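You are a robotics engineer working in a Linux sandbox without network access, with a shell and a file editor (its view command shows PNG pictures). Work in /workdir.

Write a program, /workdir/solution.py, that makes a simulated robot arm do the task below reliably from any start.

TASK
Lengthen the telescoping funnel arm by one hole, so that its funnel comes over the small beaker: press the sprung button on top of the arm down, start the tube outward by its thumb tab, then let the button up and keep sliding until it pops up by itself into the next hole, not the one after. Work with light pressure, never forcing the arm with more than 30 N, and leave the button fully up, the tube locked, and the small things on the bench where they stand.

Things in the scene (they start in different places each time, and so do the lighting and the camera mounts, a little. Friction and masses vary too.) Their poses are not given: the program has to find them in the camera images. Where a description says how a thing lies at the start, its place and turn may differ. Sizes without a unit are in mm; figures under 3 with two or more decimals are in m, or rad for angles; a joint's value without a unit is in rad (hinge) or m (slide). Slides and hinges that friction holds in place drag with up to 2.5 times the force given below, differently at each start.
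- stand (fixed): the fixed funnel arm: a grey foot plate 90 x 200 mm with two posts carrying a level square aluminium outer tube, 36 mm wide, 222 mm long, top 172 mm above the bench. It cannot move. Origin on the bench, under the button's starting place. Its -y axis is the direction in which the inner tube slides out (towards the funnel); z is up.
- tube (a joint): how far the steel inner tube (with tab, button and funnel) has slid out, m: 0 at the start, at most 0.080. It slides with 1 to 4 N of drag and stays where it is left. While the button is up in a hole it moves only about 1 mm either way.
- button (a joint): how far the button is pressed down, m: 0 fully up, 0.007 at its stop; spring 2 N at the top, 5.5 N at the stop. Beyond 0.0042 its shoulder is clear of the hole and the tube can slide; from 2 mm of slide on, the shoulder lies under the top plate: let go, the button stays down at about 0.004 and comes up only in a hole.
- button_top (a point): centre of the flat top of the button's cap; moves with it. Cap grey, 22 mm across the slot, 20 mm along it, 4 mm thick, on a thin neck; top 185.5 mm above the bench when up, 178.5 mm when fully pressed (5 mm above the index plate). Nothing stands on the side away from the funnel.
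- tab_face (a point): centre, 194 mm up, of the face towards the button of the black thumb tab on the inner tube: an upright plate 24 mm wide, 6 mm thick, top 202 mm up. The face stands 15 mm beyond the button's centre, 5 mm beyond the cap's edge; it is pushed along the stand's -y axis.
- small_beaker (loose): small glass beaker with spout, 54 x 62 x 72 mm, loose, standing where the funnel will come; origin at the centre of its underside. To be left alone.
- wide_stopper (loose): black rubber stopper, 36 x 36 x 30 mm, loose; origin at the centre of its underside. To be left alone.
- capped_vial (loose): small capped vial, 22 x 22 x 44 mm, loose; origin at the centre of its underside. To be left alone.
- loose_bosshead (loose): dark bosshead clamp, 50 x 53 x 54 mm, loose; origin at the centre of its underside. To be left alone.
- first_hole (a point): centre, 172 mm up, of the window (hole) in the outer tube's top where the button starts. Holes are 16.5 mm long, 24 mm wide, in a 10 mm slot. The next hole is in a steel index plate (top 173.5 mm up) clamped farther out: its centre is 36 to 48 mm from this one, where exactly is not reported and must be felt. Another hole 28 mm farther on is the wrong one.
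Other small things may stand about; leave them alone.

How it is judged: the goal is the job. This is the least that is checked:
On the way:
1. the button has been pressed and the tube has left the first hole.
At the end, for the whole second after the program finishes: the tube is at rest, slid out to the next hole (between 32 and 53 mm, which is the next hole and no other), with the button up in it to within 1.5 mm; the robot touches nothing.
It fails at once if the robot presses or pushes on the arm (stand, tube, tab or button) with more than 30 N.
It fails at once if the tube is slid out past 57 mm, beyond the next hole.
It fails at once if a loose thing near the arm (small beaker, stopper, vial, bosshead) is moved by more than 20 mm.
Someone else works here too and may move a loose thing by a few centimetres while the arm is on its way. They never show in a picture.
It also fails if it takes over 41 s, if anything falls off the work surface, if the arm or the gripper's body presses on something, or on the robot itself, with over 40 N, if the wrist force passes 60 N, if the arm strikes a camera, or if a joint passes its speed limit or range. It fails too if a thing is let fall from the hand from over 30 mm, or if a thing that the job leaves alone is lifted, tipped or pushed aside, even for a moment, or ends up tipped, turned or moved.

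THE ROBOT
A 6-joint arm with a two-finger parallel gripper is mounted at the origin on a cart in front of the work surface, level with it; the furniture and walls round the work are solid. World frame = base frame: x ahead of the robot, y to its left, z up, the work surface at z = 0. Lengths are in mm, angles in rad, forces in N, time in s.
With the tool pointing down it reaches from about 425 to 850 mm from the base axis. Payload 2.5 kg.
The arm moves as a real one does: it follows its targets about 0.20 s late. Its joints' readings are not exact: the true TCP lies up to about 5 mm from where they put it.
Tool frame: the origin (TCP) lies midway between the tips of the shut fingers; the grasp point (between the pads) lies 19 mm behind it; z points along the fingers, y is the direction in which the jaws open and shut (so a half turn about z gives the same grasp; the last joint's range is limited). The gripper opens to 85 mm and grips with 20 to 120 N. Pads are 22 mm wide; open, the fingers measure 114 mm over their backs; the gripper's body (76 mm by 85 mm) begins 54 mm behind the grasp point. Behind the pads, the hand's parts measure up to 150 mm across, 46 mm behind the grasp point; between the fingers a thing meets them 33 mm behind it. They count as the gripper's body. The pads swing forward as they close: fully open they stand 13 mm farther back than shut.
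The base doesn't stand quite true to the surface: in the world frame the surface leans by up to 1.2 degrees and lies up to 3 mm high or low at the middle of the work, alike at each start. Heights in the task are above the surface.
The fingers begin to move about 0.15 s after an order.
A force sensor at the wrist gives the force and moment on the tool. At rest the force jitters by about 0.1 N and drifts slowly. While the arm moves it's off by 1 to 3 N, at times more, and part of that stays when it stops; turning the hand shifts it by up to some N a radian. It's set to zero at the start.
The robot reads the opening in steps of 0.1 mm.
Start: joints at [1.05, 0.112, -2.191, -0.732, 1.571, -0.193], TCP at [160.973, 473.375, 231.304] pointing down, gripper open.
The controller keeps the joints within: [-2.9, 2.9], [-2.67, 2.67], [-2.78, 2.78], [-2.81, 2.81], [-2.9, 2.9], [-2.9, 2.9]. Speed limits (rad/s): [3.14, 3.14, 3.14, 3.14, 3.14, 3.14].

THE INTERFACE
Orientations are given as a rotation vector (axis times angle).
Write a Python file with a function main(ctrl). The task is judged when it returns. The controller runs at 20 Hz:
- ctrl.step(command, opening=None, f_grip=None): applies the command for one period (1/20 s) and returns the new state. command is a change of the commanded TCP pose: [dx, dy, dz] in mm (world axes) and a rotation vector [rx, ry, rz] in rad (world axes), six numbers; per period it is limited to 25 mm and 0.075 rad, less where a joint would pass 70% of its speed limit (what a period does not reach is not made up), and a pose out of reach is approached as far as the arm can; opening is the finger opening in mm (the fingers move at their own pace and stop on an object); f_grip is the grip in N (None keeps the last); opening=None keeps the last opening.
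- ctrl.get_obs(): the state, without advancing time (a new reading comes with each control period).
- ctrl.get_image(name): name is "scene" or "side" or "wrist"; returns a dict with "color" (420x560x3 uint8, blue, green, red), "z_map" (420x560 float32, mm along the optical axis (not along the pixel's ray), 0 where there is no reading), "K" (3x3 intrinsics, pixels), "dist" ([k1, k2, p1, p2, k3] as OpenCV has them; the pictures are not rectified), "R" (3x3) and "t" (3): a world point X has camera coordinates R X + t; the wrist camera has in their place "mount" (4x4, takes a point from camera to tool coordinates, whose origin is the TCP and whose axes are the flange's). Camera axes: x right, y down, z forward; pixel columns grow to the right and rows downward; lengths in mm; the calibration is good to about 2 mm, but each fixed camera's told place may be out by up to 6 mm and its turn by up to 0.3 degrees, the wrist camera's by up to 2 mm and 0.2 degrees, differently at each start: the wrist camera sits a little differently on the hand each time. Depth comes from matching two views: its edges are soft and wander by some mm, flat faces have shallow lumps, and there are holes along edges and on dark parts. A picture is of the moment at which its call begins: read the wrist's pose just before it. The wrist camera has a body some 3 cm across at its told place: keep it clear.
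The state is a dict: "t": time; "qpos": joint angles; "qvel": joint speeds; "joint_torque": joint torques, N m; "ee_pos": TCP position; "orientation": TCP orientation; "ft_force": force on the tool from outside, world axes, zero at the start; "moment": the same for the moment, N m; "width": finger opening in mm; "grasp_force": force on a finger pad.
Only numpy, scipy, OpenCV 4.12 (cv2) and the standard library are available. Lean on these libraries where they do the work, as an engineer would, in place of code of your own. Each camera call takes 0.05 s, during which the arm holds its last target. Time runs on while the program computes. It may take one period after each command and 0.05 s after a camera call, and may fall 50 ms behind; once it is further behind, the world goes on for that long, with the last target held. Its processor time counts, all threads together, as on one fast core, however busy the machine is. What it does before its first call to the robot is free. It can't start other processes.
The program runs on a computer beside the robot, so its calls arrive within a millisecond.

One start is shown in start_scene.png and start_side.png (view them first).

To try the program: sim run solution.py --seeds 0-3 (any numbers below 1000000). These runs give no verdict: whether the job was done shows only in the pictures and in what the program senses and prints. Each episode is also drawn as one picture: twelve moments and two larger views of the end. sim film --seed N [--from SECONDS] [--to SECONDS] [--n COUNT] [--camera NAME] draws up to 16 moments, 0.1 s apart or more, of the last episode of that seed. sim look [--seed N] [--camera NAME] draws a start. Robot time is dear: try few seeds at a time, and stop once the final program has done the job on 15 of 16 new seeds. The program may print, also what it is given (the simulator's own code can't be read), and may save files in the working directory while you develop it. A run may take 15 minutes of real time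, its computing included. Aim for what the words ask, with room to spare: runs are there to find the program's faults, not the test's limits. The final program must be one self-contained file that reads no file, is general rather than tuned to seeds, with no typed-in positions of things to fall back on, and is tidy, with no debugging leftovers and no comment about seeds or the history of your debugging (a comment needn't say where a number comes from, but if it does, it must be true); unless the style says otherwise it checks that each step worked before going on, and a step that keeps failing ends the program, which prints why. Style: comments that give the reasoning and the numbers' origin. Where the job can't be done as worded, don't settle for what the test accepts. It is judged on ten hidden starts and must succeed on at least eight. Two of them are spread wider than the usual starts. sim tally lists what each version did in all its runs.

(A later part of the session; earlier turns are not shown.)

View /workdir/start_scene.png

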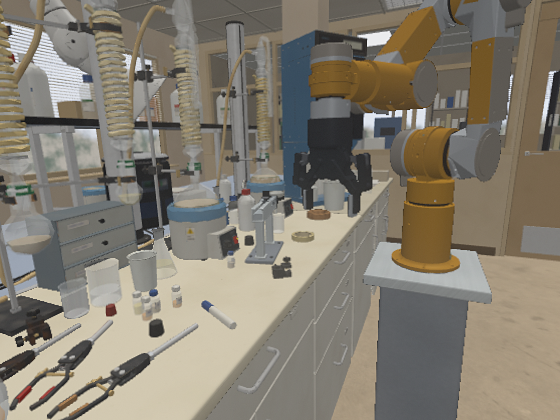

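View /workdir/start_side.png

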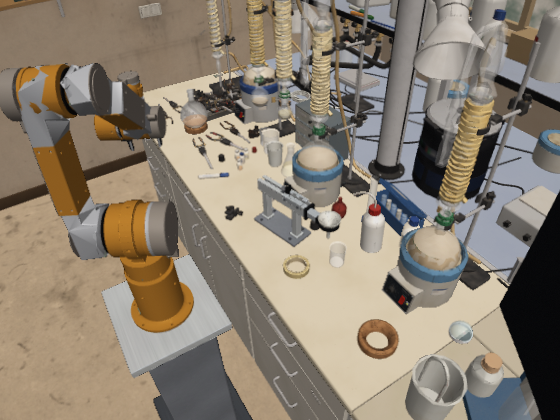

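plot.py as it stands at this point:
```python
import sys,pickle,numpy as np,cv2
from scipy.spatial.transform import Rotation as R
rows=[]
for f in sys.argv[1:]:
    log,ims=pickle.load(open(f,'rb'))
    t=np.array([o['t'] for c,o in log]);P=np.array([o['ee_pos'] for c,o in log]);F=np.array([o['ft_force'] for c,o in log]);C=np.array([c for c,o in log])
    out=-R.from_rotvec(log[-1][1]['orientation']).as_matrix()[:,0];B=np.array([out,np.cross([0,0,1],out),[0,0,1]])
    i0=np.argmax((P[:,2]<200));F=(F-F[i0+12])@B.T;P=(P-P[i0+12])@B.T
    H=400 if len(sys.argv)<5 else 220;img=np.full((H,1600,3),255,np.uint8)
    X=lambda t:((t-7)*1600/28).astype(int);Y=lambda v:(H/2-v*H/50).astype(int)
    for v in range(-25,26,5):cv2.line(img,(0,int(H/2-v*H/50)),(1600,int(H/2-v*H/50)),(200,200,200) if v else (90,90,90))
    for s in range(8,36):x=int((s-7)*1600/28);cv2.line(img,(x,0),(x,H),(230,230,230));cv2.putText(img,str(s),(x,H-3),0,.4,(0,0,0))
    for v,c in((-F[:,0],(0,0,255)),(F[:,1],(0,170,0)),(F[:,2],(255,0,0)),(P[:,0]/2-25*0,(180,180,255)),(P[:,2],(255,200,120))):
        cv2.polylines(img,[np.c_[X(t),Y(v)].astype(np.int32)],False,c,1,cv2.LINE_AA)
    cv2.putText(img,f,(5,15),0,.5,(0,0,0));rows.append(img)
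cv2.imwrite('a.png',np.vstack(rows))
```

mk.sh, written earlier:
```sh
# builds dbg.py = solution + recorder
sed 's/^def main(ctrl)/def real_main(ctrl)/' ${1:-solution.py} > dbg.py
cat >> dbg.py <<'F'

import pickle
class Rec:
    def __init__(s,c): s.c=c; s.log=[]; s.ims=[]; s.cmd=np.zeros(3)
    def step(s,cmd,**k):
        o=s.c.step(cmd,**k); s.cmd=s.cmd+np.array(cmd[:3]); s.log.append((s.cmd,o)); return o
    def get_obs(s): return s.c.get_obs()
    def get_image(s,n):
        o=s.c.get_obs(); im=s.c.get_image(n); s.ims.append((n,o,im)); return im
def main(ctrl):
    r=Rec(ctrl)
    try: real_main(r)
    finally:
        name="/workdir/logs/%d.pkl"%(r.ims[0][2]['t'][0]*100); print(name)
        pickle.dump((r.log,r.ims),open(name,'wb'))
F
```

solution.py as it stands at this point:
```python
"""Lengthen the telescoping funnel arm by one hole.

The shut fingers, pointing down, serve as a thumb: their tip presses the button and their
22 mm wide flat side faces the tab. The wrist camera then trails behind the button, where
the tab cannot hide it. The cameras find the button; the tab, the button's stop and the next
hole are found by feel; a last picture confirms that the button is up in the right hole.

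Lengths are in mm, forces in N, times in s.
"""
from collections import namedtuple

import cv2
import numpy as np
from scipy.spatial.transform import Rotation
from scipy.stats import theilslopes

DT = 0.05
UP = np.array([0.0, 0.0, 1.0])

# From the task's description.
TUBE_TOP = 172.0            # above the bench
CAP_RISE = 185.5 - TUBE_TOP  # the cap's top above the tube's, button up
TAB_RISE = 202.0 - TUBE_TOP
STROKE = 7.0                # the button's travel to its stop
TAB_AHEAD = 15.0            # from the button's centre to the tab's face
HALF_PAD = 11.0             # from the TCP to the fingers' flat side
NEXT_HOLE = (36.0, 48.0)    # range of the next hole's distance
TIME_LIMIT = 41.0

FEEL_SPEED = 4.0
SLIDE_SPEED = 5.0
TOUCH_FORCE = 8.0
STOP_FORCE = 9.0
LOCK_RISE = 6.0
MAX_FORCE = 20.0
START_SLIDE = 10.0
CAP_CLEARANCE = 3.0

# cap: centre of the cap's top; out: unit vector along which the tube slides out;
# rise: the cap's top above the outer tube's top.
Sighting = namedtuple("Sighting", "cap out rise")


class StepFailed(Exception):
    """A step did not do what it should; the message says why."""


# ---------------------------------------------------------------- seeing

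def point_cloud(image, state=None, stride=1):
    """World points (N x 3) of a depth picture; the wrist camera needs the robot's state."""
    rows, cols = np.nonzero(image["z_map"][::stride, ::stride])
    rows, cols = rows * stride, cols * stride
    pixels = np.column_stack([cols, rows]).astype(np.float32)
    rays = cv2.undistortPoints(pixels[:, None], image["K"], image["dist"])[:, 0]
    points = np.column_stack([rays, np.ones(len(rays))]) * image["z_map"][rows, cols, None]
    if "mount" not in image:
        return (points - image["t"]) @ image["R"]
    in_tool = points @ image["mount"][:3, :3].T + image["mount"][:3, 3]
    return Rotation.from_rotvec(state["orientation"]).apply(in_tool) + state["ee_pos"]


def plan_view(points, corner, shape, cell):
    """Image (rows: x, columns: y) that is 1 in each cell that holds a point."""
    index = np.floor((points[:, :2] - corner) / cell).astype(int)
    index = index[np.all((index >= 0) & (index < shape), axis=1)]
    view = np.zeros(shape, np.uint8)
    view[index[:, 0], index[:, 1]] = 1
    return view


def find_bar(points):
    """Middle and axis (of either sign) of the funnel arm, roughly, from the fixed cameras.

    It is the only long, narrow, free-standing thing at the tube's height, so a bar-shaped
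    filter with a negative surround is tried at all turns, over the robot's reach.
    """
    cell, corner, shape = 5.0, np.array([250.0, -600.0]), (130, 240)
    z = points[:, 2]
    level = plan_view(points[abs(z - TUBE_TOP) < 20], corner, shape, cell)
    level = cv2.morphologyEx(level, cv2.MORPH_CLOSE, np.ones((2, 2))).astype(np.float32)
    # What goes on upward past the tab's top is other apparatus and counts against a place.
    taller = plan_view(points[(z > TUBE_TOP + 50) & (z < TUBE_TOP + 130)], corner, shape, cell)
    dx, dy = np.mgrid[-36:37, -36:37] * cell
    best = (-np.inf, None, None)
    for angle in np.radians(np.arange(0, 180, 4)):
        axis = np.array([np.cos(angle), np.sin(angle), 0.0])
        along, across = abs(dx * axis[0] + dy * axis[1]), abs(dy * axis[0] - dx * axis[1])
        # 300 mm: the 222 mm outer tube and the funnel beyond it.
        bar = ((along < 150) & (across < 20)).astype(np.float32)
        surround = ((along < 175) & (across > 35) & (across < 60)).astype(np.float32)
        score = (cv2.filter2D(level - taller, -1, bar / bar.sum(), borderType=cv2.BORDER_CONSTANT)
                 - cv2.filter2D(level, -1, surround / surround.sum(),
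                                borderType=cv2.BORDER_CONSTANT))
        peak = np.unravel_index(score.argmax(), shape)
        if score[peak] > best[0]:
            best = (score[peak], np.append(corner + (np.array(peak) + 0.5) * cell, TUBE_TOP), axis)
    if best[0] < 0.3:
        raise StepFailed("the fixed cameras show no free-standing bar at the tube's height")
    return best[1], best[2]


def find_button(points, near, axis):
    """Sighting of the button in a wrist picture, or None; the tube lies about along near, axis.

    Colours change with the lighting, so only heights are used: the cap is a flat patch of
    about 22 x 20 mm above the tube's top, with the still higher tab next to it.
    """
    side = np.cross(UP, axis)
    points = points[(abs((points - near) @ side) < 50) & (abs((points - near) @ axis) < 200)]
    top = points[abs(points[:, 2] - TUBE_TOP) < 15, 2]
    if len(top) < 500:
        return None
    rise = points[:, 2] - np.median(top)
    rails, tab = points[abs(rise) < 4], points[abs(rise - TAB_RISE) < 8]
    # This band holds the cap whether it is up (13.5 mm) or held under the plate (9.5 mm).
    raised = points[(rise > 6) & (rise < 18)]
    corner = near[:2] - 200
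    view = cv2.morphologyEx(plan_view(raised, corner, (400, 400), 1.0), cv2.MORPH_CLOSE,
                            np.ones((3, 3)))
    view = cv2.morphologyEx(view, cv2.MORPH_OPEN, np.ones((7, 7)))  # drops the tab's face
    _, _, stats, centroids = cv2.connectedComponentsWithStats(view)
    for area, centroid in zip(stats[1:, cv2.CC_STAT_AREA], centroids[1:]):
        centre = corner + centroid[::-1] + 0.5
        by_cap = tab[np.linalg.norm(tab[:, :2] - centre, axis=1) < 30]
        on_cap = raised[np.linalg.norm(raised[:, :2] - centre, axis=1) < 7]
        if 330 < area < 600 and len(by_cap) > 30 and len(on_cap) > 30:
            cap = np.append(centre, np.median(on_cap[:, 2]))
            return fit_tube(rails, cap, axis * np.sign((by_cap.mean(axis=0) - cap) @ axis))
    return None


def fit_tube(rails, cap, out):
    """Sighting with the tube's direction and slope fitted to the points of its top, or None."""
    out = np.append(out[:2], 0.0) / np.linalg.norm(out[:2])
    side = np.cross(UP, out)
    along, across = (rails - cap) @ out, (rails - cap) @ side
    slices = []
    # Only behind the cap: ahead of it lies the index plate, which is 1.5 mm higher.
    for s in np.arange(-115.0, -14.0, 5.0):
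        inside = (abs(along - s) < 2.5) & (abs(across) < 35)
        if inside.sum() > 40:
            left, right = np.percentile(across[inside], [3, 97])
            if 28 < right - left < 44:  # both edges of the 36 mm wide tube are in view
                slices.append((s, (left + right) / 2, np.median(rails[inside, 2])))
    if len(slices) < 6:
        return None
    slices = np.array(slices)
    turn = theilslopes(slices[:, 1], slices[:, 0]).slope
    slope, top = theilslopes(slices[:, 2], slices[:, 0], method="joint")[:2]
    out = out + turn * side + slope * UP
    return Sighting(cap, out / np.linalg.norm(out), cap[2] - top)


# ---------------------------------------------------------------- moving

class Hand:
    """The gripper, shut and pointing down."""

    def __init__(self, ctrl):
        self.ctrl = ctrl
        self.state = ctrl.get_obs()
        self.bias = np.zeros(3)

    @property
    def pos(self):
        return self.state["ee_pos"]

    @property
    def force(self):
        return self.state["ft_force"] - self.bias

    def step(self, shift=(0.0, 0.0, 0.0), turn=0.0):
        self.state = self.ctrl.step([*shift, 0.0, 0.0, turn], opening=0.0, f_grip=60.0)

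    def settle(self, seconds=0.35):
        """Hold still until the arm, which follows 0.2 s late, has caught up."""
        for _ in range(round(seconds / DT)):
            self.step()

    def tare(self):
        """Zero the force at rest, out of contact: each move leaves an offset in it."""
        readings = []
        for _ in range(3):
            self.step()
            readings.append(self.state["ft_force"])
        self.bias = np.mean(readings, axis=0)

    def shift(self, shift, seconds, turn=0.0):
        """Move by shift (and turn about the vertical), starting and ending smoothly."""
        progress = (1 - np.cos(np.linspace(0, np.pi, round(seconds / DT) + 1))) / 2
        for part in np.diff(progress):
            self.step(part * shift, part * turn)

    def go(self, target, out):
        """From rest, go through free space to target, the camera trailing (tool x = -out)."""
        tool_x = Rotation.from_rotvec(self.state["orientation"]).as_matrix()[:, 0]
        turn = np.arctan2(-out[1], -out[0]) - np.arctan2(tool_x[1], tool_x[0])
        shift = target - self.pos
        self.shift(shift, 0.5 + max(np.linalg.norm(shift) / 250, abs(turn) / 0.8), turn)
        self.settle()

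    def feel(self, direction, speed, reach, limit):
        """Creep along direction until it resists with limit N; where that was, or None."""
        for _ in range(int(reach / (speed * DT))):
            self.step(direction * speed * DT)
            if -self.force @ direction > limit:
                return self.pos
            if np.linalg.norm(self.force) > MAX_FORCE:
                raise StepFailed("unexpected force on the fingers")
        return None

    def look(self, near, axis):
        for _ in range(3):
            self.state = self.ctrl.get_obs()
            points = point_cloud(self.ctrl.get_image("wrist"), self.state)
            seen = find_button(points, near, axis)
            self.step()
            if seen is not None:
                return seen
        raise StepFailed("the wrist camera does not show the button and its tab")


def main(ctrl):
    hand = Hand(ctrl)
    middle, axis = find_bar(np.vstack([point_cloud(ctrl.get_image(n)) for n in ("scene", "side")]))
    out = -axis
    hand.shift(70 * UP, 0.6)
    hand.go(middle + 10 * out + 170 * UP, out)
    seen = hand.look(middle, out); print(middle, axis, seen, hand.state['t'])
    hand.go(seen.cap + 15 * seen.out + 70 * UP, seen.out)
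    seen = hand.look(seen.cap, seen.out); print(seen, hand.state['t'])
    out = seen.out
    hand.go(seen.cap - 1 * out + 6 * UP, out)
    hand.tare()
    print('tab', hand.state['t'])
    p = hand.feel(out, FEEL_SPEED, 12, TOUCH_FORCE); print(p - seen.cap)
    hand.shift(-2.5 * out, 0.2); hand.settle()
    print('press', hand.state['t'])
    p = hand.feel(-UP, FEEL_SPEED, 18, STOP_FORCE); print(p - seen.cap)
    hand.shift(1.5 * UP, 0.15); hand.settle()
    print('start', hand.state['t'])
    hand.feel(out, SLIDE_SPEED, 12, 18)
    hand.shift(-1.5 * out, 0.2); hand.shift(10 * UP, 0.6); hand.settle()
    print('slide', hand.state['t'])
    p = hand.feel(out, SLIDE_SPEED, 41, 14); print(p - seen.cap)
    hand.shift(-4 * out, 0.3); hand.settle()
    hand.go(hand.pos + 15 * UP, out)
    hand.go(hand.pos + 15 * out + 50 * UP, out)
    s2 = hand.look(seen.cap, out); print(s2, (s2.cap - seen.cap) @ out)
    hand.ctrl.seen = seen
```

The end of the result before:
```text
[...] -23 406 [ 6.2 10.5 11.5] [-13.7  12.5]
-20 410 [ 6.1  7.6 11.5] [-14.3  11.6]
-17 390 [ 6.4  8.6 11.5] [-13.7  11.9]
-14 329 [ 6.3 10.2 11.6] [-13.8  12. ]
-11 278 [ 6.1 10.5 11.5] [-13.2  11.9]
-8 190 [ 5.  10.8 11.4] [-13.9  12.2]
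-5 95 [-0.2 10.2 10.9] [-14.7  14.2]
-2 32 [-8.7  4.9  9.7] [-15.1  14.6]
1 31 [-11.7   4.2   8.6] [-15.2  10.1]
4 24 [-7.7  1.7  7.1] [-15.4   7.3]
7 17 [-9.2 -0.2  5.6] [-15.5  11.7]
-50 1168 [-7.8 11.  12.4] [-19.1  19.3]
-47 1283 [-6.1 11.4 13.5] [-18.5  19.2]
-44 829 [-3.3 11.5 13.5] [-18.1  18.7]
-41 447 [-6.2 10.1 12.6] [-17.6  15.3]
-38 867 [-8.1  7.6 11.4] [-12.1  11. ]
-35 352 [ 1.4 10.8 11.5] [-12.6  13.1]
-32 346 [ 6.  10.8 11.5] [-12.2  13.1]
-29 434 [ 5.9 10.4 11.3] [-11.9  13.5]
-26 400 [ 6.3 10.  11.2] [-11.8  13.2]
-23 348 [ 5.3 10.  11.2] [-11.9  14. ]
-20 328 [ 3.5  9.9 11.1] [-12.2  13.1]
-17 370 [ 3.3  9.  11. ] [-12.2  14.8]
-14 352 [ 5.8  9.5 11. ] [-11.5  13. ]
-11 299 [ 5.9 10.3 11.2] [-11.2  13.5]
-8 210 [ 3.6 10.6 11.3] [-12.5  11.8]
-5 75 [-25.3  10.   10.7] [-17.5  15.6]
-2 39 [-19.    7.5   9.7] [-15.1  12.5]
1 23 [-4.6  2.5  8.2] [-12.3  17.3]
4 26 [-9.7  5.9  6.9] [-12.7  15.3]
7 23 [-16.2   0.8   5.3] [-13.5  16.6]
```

```bash
cd /workdir; python3 - <<'E'
s=open('solution.py').read()
a=s.index('FEEL_SPEED = 4.0'); b=s.index('# cap: centre of')
s=s[:a]+'''# Measured in contact: the robot arm gives like a spring of about 4 N/mm, and its target leads
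# it by 0.2 s, so at these speeds the force overshoots a threshold by only 2 to 4 N.
FEEL_SPEED = 3.5
SLIDE_SPEED = 5.0
TOUCH_FORCE = 1.5           # on the tab while pressing; at 6 to 8 N friction jammed the button
STOP_FORCE = 9.0            # above the spring's 5.5 N plus the rubbing on the tab
PUSH_LIMIT = 16.0           # above the greatest drag (2.5 x 4 N) plus the button's rubbing
LOCK_RISE = 4.5             # rise over the drag that marks the lock; the sensor errs by 1 to 3 N
MAX_FORCE = 23.0            # in any direction; leaves room for overshoot below the 30 N allowed
START_SLIDE = 10.0          # well past the 2 mm that trap the button, well short of the next hole
CAP_CLEARANCE = 4.0         # the fingertip's gap above the risen cap while sliding

'''+s[b:]
s=s.replace("TIME_LIMIT = 41.0\n","TIME_LIMIT = 41.0\n")
a=s.index('    def feel(self')
s=s[:a]+'''    def creep(self, velocity):
        """One period of slow motion in contact, with the force watched."""
        self.step(velocity * DT)
        if np.linalg.norm(self.force) > MAX_FORCE:
            self.back_off()
            raise StepFailed(f"the force on the fingers passed {MAX_FORCE:.0f} N")
        if self.state["t"] > TIME_LIMIT - 2.0:  # the time it takes to withdraw
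            raise StepFailed("out of time")

    def back_off(self):
        """Unload the contact at once by yielding to its force."""
        self.step(self.force / STIFFNESS)

    def look(self, near, axis):
        for _ in range(3):
            self.state = self.ctrl.get_obs()
            points = point_cloud(self.ctrl.get_image("wrist"), self.state)
            seen = find_button(points, near, axis)
            self.step()
            if seen is not None:
                return seen
        raise StepFailed("the wrist camera does not show the button and its tab")


# ---------------------------------------------------------------- the job

def look_closely(hand, cap, out):
    """Sighting from 70 mm above the cap, the fingers far enough ahead not to hide the tab."""
    hand.go(cap + 15 * out + 70 * UP, out)
    return hand.look(cap, out)


def locate(hand):
    """Find the funnel arm with the fixed cameras, then its button with the wrist camera."""
    pictures = [hand.ctrl.get_image(name) for name in ("scene", "side")]
    middle, axis = find_bar(np.vstack([point_cloud(picture) for picture in pictures]))
    # Take the sign that needs the least turn of the wrist; the tab then tells the true one.
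    out = -axis
    hand.shift(70 * UP, 0.6)  # the start is only 30 mm higher than the tab
    # From this height the camera sees about 190 mm of the tube.
    hand.go(middle + 170 * UP, out)
    seen = hand.look(middle, out)
    return look_closely(hand, seen.cap, seen.out)


def touch_tab(hand, cap, out):
    """Come down behind the tab, just above the risen cap, and creep up to a light touch."""
    gap = 5.0  # the camera's 2 mm error and its wandering depth edges fit in this
    hand.go(cap + (TAB_AHEAD - HALF_PAD - gap) * out + (CAP_CLEARANCE + 1.0) * UP, out)
    hand.tare()
    start = hand.pos
    while -hand.force @ out < TOUCH_FORCE:
        if (hand.pos - start) @ out > 2 * gap + 2.0:
            raise StepFailed("the tab is not where the camera showed it")
        hand.creep(FEEL_SPEED * out)
    hand.step(-FEEL_SPEED * LAG * out)  # take back the target's lead


def press_button(hand, cap, out):
    """Press the button to its stop, the fingers' side staying lightly against the tab."""
    while hand.force[2] < STOP_FORCE:
        if cap[2] - hand.pos[2] > STROKE + 4.0:
            raise StepFailed("the button's stop was not felt")
        # 0.5 mm/s per N on a 4 N/mm spring settles in 0.5 s, slow enough for the 0.2 s lag.
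        follow = np.clip(0.5 * (TOUCH_FORCE + hand.force @ out), -FEEL_SPEED, FEEL_SPEED)
        hand.creep(follow * out - FEEL_SPEED * UP)
    hand.step(FEEL_SPEED * LAG * UP)
    hand.settle(0.2)


def push_tab(hand, out, home, distance, feel_for_hole=False):
    """Push the tab until the hand is distance from home; False if the tube stops it sooner."""
    resistance = []
    while (travel := (hand.pos - home) @ out) < distance:
        hand.creep(SLIDE_SPEED * out)
        resistance.append(-hand.force @ out)
        limit = PUSH_LIMIT
        # The drag differs from start to start, so it is taken from the past 1.5 s. Only where
        # the hole can be (less 4 mm for play and error) is a rise taken to be the lock.
        if feel_for_hole and travel > NEXT_HOLE[0] - 4.0 and len(resistance) >= 30:
            limit = min(limit, np.median(resistance[-30:]) + LOCK_RISE)
        if resistance[-1] > limit:
            hand.back_off()
            return False
    return True


def release_lock(hand, seen):
    """Press the button and start the tube; returns the hand's place before the tube moved."""
    for _ in range(2):
        touch_tab(hand, seen.cap, seen.out)
        press_button(hand, seen.cap, seen.out)
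        home = hand.pos
        started = push_tab(hand, seen.out, home, START_SLIDE)
        # Let the button up, easing off the tab so as not to rub on it. The extra 2 mm make up
        # for the spring in the robot arm, which was loaded against the button.
        hand.shift((STROKE + CAP_CLEARANCE + 2.0) * UP - 4.0 * seen.out, 0.7)
        hand.settle()
        if hand.pos[2] - home[2] < STROKE + 1.5:
            raise StepFailed("the fingers did not rise clear of the button")
        if started:
            return home
    raise StepFailed("the tube does not slide with the button pressed")


def withdraw(hand, out):
    """Back away from the tab, then rise above it."""
    hand.shift(-5.0 * out, 0.3)
    hand.shift(25.0 * UP, 0.5)
    hand.settle()


def lengthen(hand):
    first = locate(hand)
    out = first.out
    try:
        home = release_lock(hand, first)
        for attempt in range(2):
            # 4 mm past the farthest place of the hole, and 5 mm short of overshooting it.
            push_tab(hand, out, home, NEXT_HOLE[1] + 4.0, feel_for_hole=True)
            cap = first.cap + ((hand.pos - home) @ out) * out
            withdraw(hand, out)
            seen = look_closely(hand, cap, out)
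            travel = (seen.cap - first.cap) @ out
            # Both heights are over the tube's top, so the camera's own error drops out.
            sunk = first.rise - seen.rise
            print(f"tube out by {travel:.1f} mm, button {sunk:.1f} mm below fully up")
            if sunk < 1.5 and NEXT_HOLE[0] - 4.0 < travel < NEXT_HOLE[1] + 5.0:
                return
            if attempt or sunk < 1.5 or travel > NEXT_HOLE[1] + 2.0:
                break
            # Stopped short of the hole: the button is still under the plate, so push on.
            touch_tab(hand, seen.cap + sunk * UP, out)
            home = hand.pos - travel * out
        raise StepFailed("the button is not up in the next hole")
    except StepFailed:
        withdraw(hand, out)
        raise


def main(ctrl):
    try:
        lengthen(Hand(ctrl))
        print("done: the tube is locked in the next hole")
    except StepFailed as failure:
        print(f"stopped: {failure}")
'''
s=s.replace("DT = 0.05\n","DT = 0.05\nLAG = 0.2                   # the arm follows its targets this late\n")
s=s.replace('''# Measured in contact: the robot arm gives like a spring of about 4 N/mm, and its target leads
# it by 0.2 s, so at these speeds the force overshoots a threshold by only 2 to 4 N.
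''','''STIFFNESS = 4.0             # N/mm: how the robot arm gives in contact, measured against the tab
# mm/s; speed x lag x stiffness, the force's overshoot past a threshold, is at most 4 N.
''')
s=s.replace("while pressing; at 6 to 8 N friction jammed the button","while pressing: light, as side load makes the button bind")
open('solution.py','w').write(s)
E
rm logs/*; sh mk.sh; sim run dbg.py --seeds 0-2; python3 plot.py logs/*.pkl
```

View /workdir/a.png

```text
seed 0: ran (26.28 s, 0.13 s of it while the program computed)
  peaks (forces smoothed over 0.04 s; joint_speed as a share of its limit): {'wrist_N': 13.95, 'joint_speed': 0.38}
  printed:
    tube out by 42.1 mm, button 0.4 mm below fully up
    done: the tube is locked in the next hole
    /workdir/logs/40879.pkl
seed 1: ran (26.55 s, 0.1 s of it while the program computed)
  peaks (forces smoothed over 0.04 s; joint_speed as a share of its limit): {'wrist_N': 16.23, 'joint_speed': 0.37}
  printed:
    tube out by 44.5 mm, button 0.7 mm below fully up
    done: the tube is locked in the next hole
    /workdir/logs/45490.pkl
seed 2: ran (25.42 s, 0.17 s of it while the program computed)
  peaks (forces smoothed over 0.04 s; joint_speed as a share of its limit): {'wrist_N': 20.09, 'joint_speed': 0.29}
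  printed:
    tube out by 40.8 mm, button 0.4 mm below fully up
    done: the tube is locked in the next hole
    /workdir/logs/41535.pkl
seed 0 drawn, picture: /workdir/pics/film_14_0.png
seed 1 drawn, picture: /workdir/pics/film_14_1.png
seed 2 drawn, picture: /workdir/pics/film_14_2.png
3 run
```

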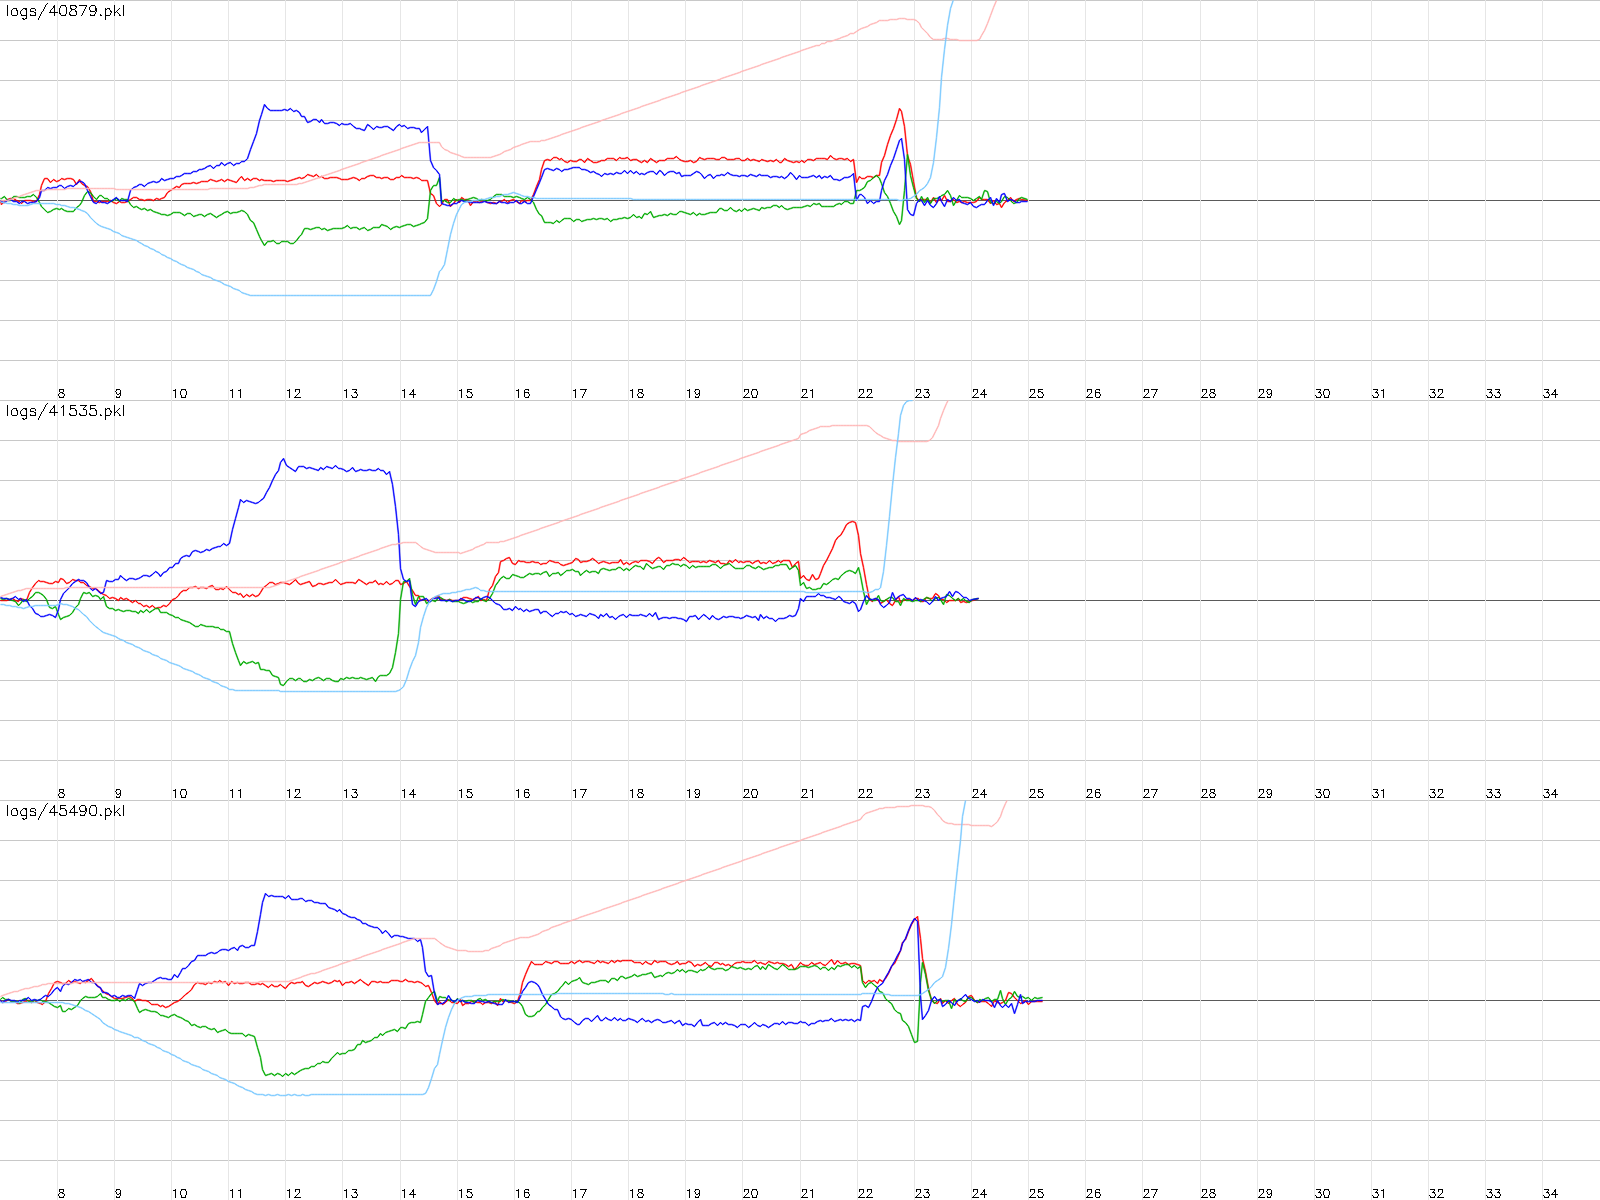

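```bash
cd /workdir; python3 - <<'E'
from solution import *
import glob,pickle
np.set_printoptions(precision=1,suppress=True,linewidth=200)
ii=[]
for f in sorted(glob.glob('logs/*.pkl')):
    log,ims=pickle.load(open(f,'rb'))
    m,a=find_bar(np.vstack([point_cloud(i[2]) for i in ims[:2]]));a=-a;S=[]
    for n,o,im in ims[2:]:
        P=point_cloud(im,o);s=find_button(P,m,a);m,a=s.cap,s.out;S.append(s)
        al=(P-s.cap)@s.out;ac=(P-s.cap)@np.cross(UP,s.out);h=s.cap[2]-(P[:,2]-al*S[min(1,len(S)-1)].out[2])
        print(s.cap,round(s.rise,2),round(s.out[2],4),((abs(al-18)<10)&(abs(ac)<15)&(h<-8)&(h>-25)).sum(),np.array([np.median(h[(abs(al-x)<4)&(abs(ac)<22)&(abs(h-13)<4)]) for x in range(-80,21,10)]))
    ii.append(np.hstack([ims[-2][2]['color'],ims[-1][2]['color']]))
cv2.imwrite('a.png',np.vstack(ii))
E
```

View /workdir/pics/film_14_2.png

```text
[456.2  13.6 180.6] 13.98 -0.0088 294 [13.8 14.  13.9 14.1 14.1 13.9 13.7 13.6 13.7 13.3 11.9]
[456.2  11.5 180.3] 13.46 -0.0053 823 [13.5 13.4 13.4 13.5 13.4 13.4 13.4 13.8 13.7 12.5 11.9]
[469.9 -28.4 180. ] 12.96 -0.0011 747 [13.3 13.3 13.3 13.6 13.7 12.7 11.9 12.1 12.  11.7 11.9]
[487.6 128.3 180.4] 13.9 -0.0093 315 [13.8 13.9 13.8 13.9 14.2 13.9 13.8 13.6 14.1 12.7 12.2]
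[487.1 126.9 180.3] 13.75 -0.0077 673 [13.7 13.6 13.7 13.7 13.8 13.8 13.6 13.8 13.5 12.3 12. ]
[485.9  86.9 180.1] 13.26 -0.0017 811 [13.7 13.7 13.7 13.7 13.9 13.2 12.1 12.3 12.1 11.8 11.9]
[420.1  82.  180.8] 14.02 -0.0083 335 [ nan 14.  14.  14.1 13.9 14.1 14.1 13.8 14.2 13.5 12.3]
[420.   81.  180.4] 13.75 -0.0081 795 [13.8 13.7 13.8 13.7 13.7 13.8 13.7 13.9 13.5 13.2 11.9]
[429.1  38.4 180.1] 13.18 -0.0038 818 [13.5 13.5 13.6 13.8 13.7 13.1 12.  12.2 12.  11.6 11.8]
numpy/_core/fromnumeric.py:3860: RuntimeWarning: Mean of empty slice.
  return _methods._mean(a, axis=axis, dtype=dtype,
numpy/_core/_methods.py:144: RuntimeWarning: invalid value encountered in scalar divide
  ret = ret.dtype.type(ret / rcount)
```

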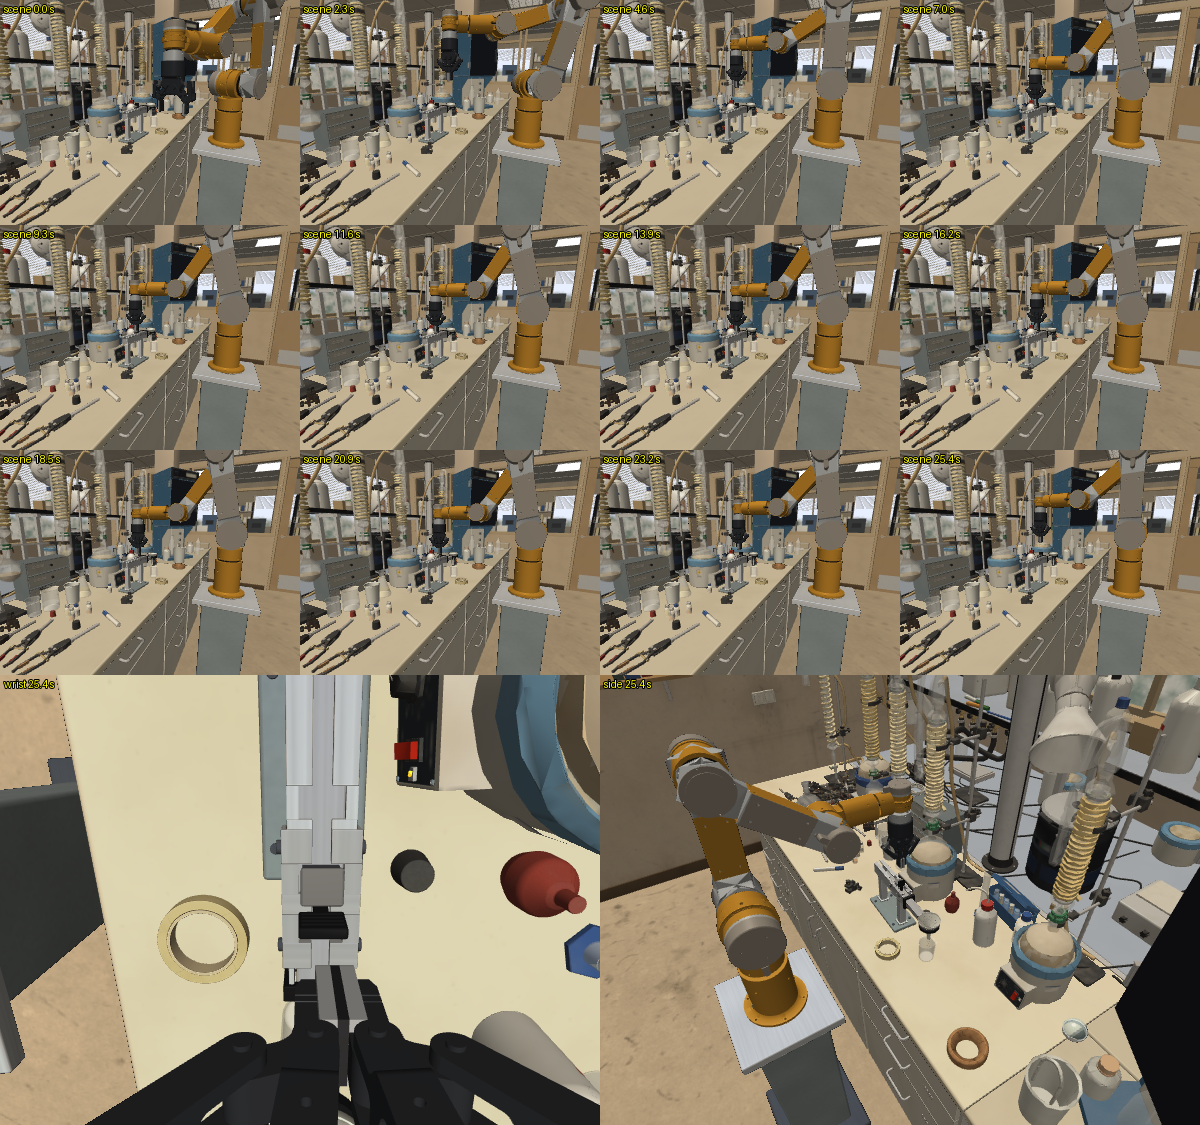

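```bash
cd /workdir; python3 - <<'E'
s=open('solution.py').read()
def R(a,b):
    global s
    assert s.count(a)==1,a
    s=s.replace(a,b)
R('''# cap: centre of the cap's top; out: unit vector along which the tube slides out;
# rise: the cap's top above the outer tube's top.
Sighting = namedtuple("Sighting", "cap out rise")''','''# cap: centre of the cap's top; out: unit vector along which the tube slides out.
Sighting = namedtuple("Sighting", "cap out")''')
R("CAP_RISE = 185.5 - TUBE_TOP  # the cap's top above the tube's, button up\n","")
R("TAB_RISE = 202.0 - TUBE_TOP\n","TAB_RISE = 30.0             # the tab's top above the tube's\n")
R('''    slope, top = theilslopes(slices[:, 2], slices[:, 0], method="joint")[:2]
''','''    slope = theilslopes(slices[:, 2], slices[:, 0]).slope  # the bench leans by up to 1.2 degrees
''')
R(", cap[2] - top)",")")
R("    # Only behind the cap: ahead of it lies the index plate, which is 1.5 mm higher.\n","    # Only behind the cap: ahead of the first hole lies the index plate, 1.5 mm higher.\n")
R("    top = points[abs(points[:, 2] - TUBE_TOP) < 15, 2]\n","    # 15 mm covers the errors of the joints (5 mm), the camera and the bench's level.\n    top = points[abs(points[:, 2] - TUBE_TOP) < 15, 2]\n")
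R("    if best[0] < 0.3:\n","    if best[0] < 0.3:  # a bar seen in full, with nothing round it, would score 1\n")
R('''            # Both heights are over the tube's top, so the camera's own error drops out.
            sunk = first.rise - seen.rise
''','''            # Both pictures are taken from the same place relative to the cap, so the errors
            # of the camera and the joints drop out. Under the plate it would be 4 mm.
            sunk = (first.cap + travel * out - seen.cap)[2]
''')
R('''PUSH_LIMIT = 16.0           # above the greatest drag (2.5 x 4 N) plus the button's rubbing
''','''HOLD_FORCE = 8.0            # enough to keep the button at its stop while the tube starts
PUSH_LIMIT = 15.0           # above the greatest drag (2.5 x 4 N) plus the button's rubbing
SENSOR_ERROR = 3.0          # of the force, while the arm moves
''')
R("that marks the lock; the sensor errs by 1 to 3 N","that marks the lock; above SENSOR_ERROR")
R("MAX_FORCE = 23.0 ","MAX_FORCE = 25.0 ")
R("STIFFNESS = 4.0             # N/mm: how the robot arm gives in contact, measured against the tab\n",
"""STIFFNESS = 4.0             # N/mm: how the robot arm gives in contact, measured against the tab
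YIELD_GAIN = 0.5            # mm/s per N: on that spring it settles in 0.5 s, well over the lag
""")
R('''        # 0.5 mm/s per N on a 4 N/mm spring settles in 0.5 s, slow enough for the 0.2 s lag.
        follow = np.clip(0.5 * (TOUCH_FORCE + hand.force @ out), -FEEL_SPEED, FEEL_SPEED)
        hand.creep(follow * out - FEEL_SPEED * UP)
''','''        follow = np.clip(YIELD_GAIN * (TOUCH_FORCE + hand.force @ out), -FEEL_SPEED, FEEL_SPEED)
        hand.creep(follow * out - FEEL_SPEED * UP + relief(hand, out))
''')
R('''def touch_tab(''','''def relief(hand, out):
    """Velocity that yields to needless force: across the tube, and down on the button.

    Friction in the robot's joints makes the hand stray by a millimetre or two, and as the
    pads grip whatever they touch, that would otherwise build up to 10 N.
    """
    side = np.cross(UP, out)
    across = hand.force @ side
    excess = (across - np.clip(across, -SENSOR_ERROR, SENSOR_ERROR)) * side
    return YIELD_GAIN * (excess + max(hand.force[2] - HOLD_FORCE, 0.0) * UP)


def touch_tab(''')
R("        hand.creep(SLIDE_SPEED * out)\n","        hand.creep(SLIDE_SPEED * out + relief(hand, out))\n")
R("        if resistance[-1] > limit:\n","        # With the pads' friction the whole force can be 1.4 times the push.\n        if resistance[-1] > limit or np.linalg.norm(hand.force) > 1.4 * PUSH_LIMIT:\n")
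R("TIME_LIMIT - 2.0:  # the time it takes to withdraw","TIME_LIMIT - 3.5:  # the time it takes to withdraw and look")
a=s.index("    def look(self"); b=s.index("# ---------------------------------------------------------------- the job")
s=s[:a]+'''    def look(self, near, out, viewpoints):
        """Sighting of the button from the first of the viewpoints that shows it."""
        for viewpoint in viewpoints:
            self.go(viewpoint, out)
            self.state = self.ctrl.get_obs()
            seen = find_button(point_cloud(self.ctrl.get_image("wrist"), self.state), near, out)
            if seen is not None:
                return seen
        raise StepFailed("the wrist camera does not show the button and its tab")


'''+s[b:]
R('''    hand.go(cap + 15 * out + 70 * UP, out)
    return hand.look(cap, out)
''','''    return hand.look(cap, out, [cap + ahead * out + 70 * UP for ahead in (15, 25, 35)])
''')
R('''    # From this height the camera sees about 190 mm of the tube.
    hand.go(middle + 170 * UP, out)
    seen = hand.look(middle, out)
''','''    # From this height the camera sees about 190 mm of the tube. The button lies some 35 mm
    # behind the bar's middle; the later viewpoints cover the rest of the bar.
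    seen = hand.look(middle, out, [middle + ahead * out + 170 * UP for ahead in (-15, 45, -75)])
''')
open('solution.py','w').write(s)
E
rm logs/*; sh mk.sh; sim run dbg.py --seeds 2-5; python3 plot.py logs/*.pkl
```

View /workdir/a.png

```text
seed 2: ran (24.92 s, 0.17 s of it while the program computed)
  peaks (forces smoothed over 0.04 s; joint_speed as a share of its limit): {'wrist_N': 14.23, 'joint_speed': 0.28}
  printed:
    tube out by 39.7 mm, button -0.0 mm below fully up
    done: the tube is locked in the next hole
    /workdir/logs/41535.pkl
seed 3: ran (26.63 s, 0.13 s of it while the program computed)
  peaks (forces smoothed over 0.04 s; joint_speed as a share of its limit): {'wrist_N': 14.05, 'joint_speed': 0.33}
  printed:
    tube out by 44.1 mm, button -0.1 mm below fully up
    done: the tube is locked in the next hole
    /workdir/logs/42717.pkl
seed 4: ran (24.98 s, 0.13 s of it while the program computed)
  peaks (forces smoothed over 0.04 s; joint_speed as a share of its limit): {'wrist_N': 14.22, 'joint_speed': 0.34}
  printed:
    tube out by 39.1 mm, button -0.1 mm below fully up
    done: the tube is locked in the next hole
    /workdir/logs/43584.pkl
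seed 5: ran (25.68 s, 0.13 s of it while the program computed)
  peaks (forces smoothed over 0.04 s; joint_speed as a share of its limit): {'wrist_N': 12.56, 'joint_speed': 0.26}
  printed:
    tube out by 44.1 mm, button -0.1 mm below fully up
    done: the tube is locked in the next hole
    /workdir/logs/45573.pkl
seed 2 drawn, picture: /workdir/pics/film_18_2.png
seed 3 drawn, picture: /workdir/pics/film_18_3.png
seed 4 drawn, picture: /workdir/pics/film_18_4.png
seed 5 drawn, picture: /workdir/pics/film_18_5.png
4 run
```

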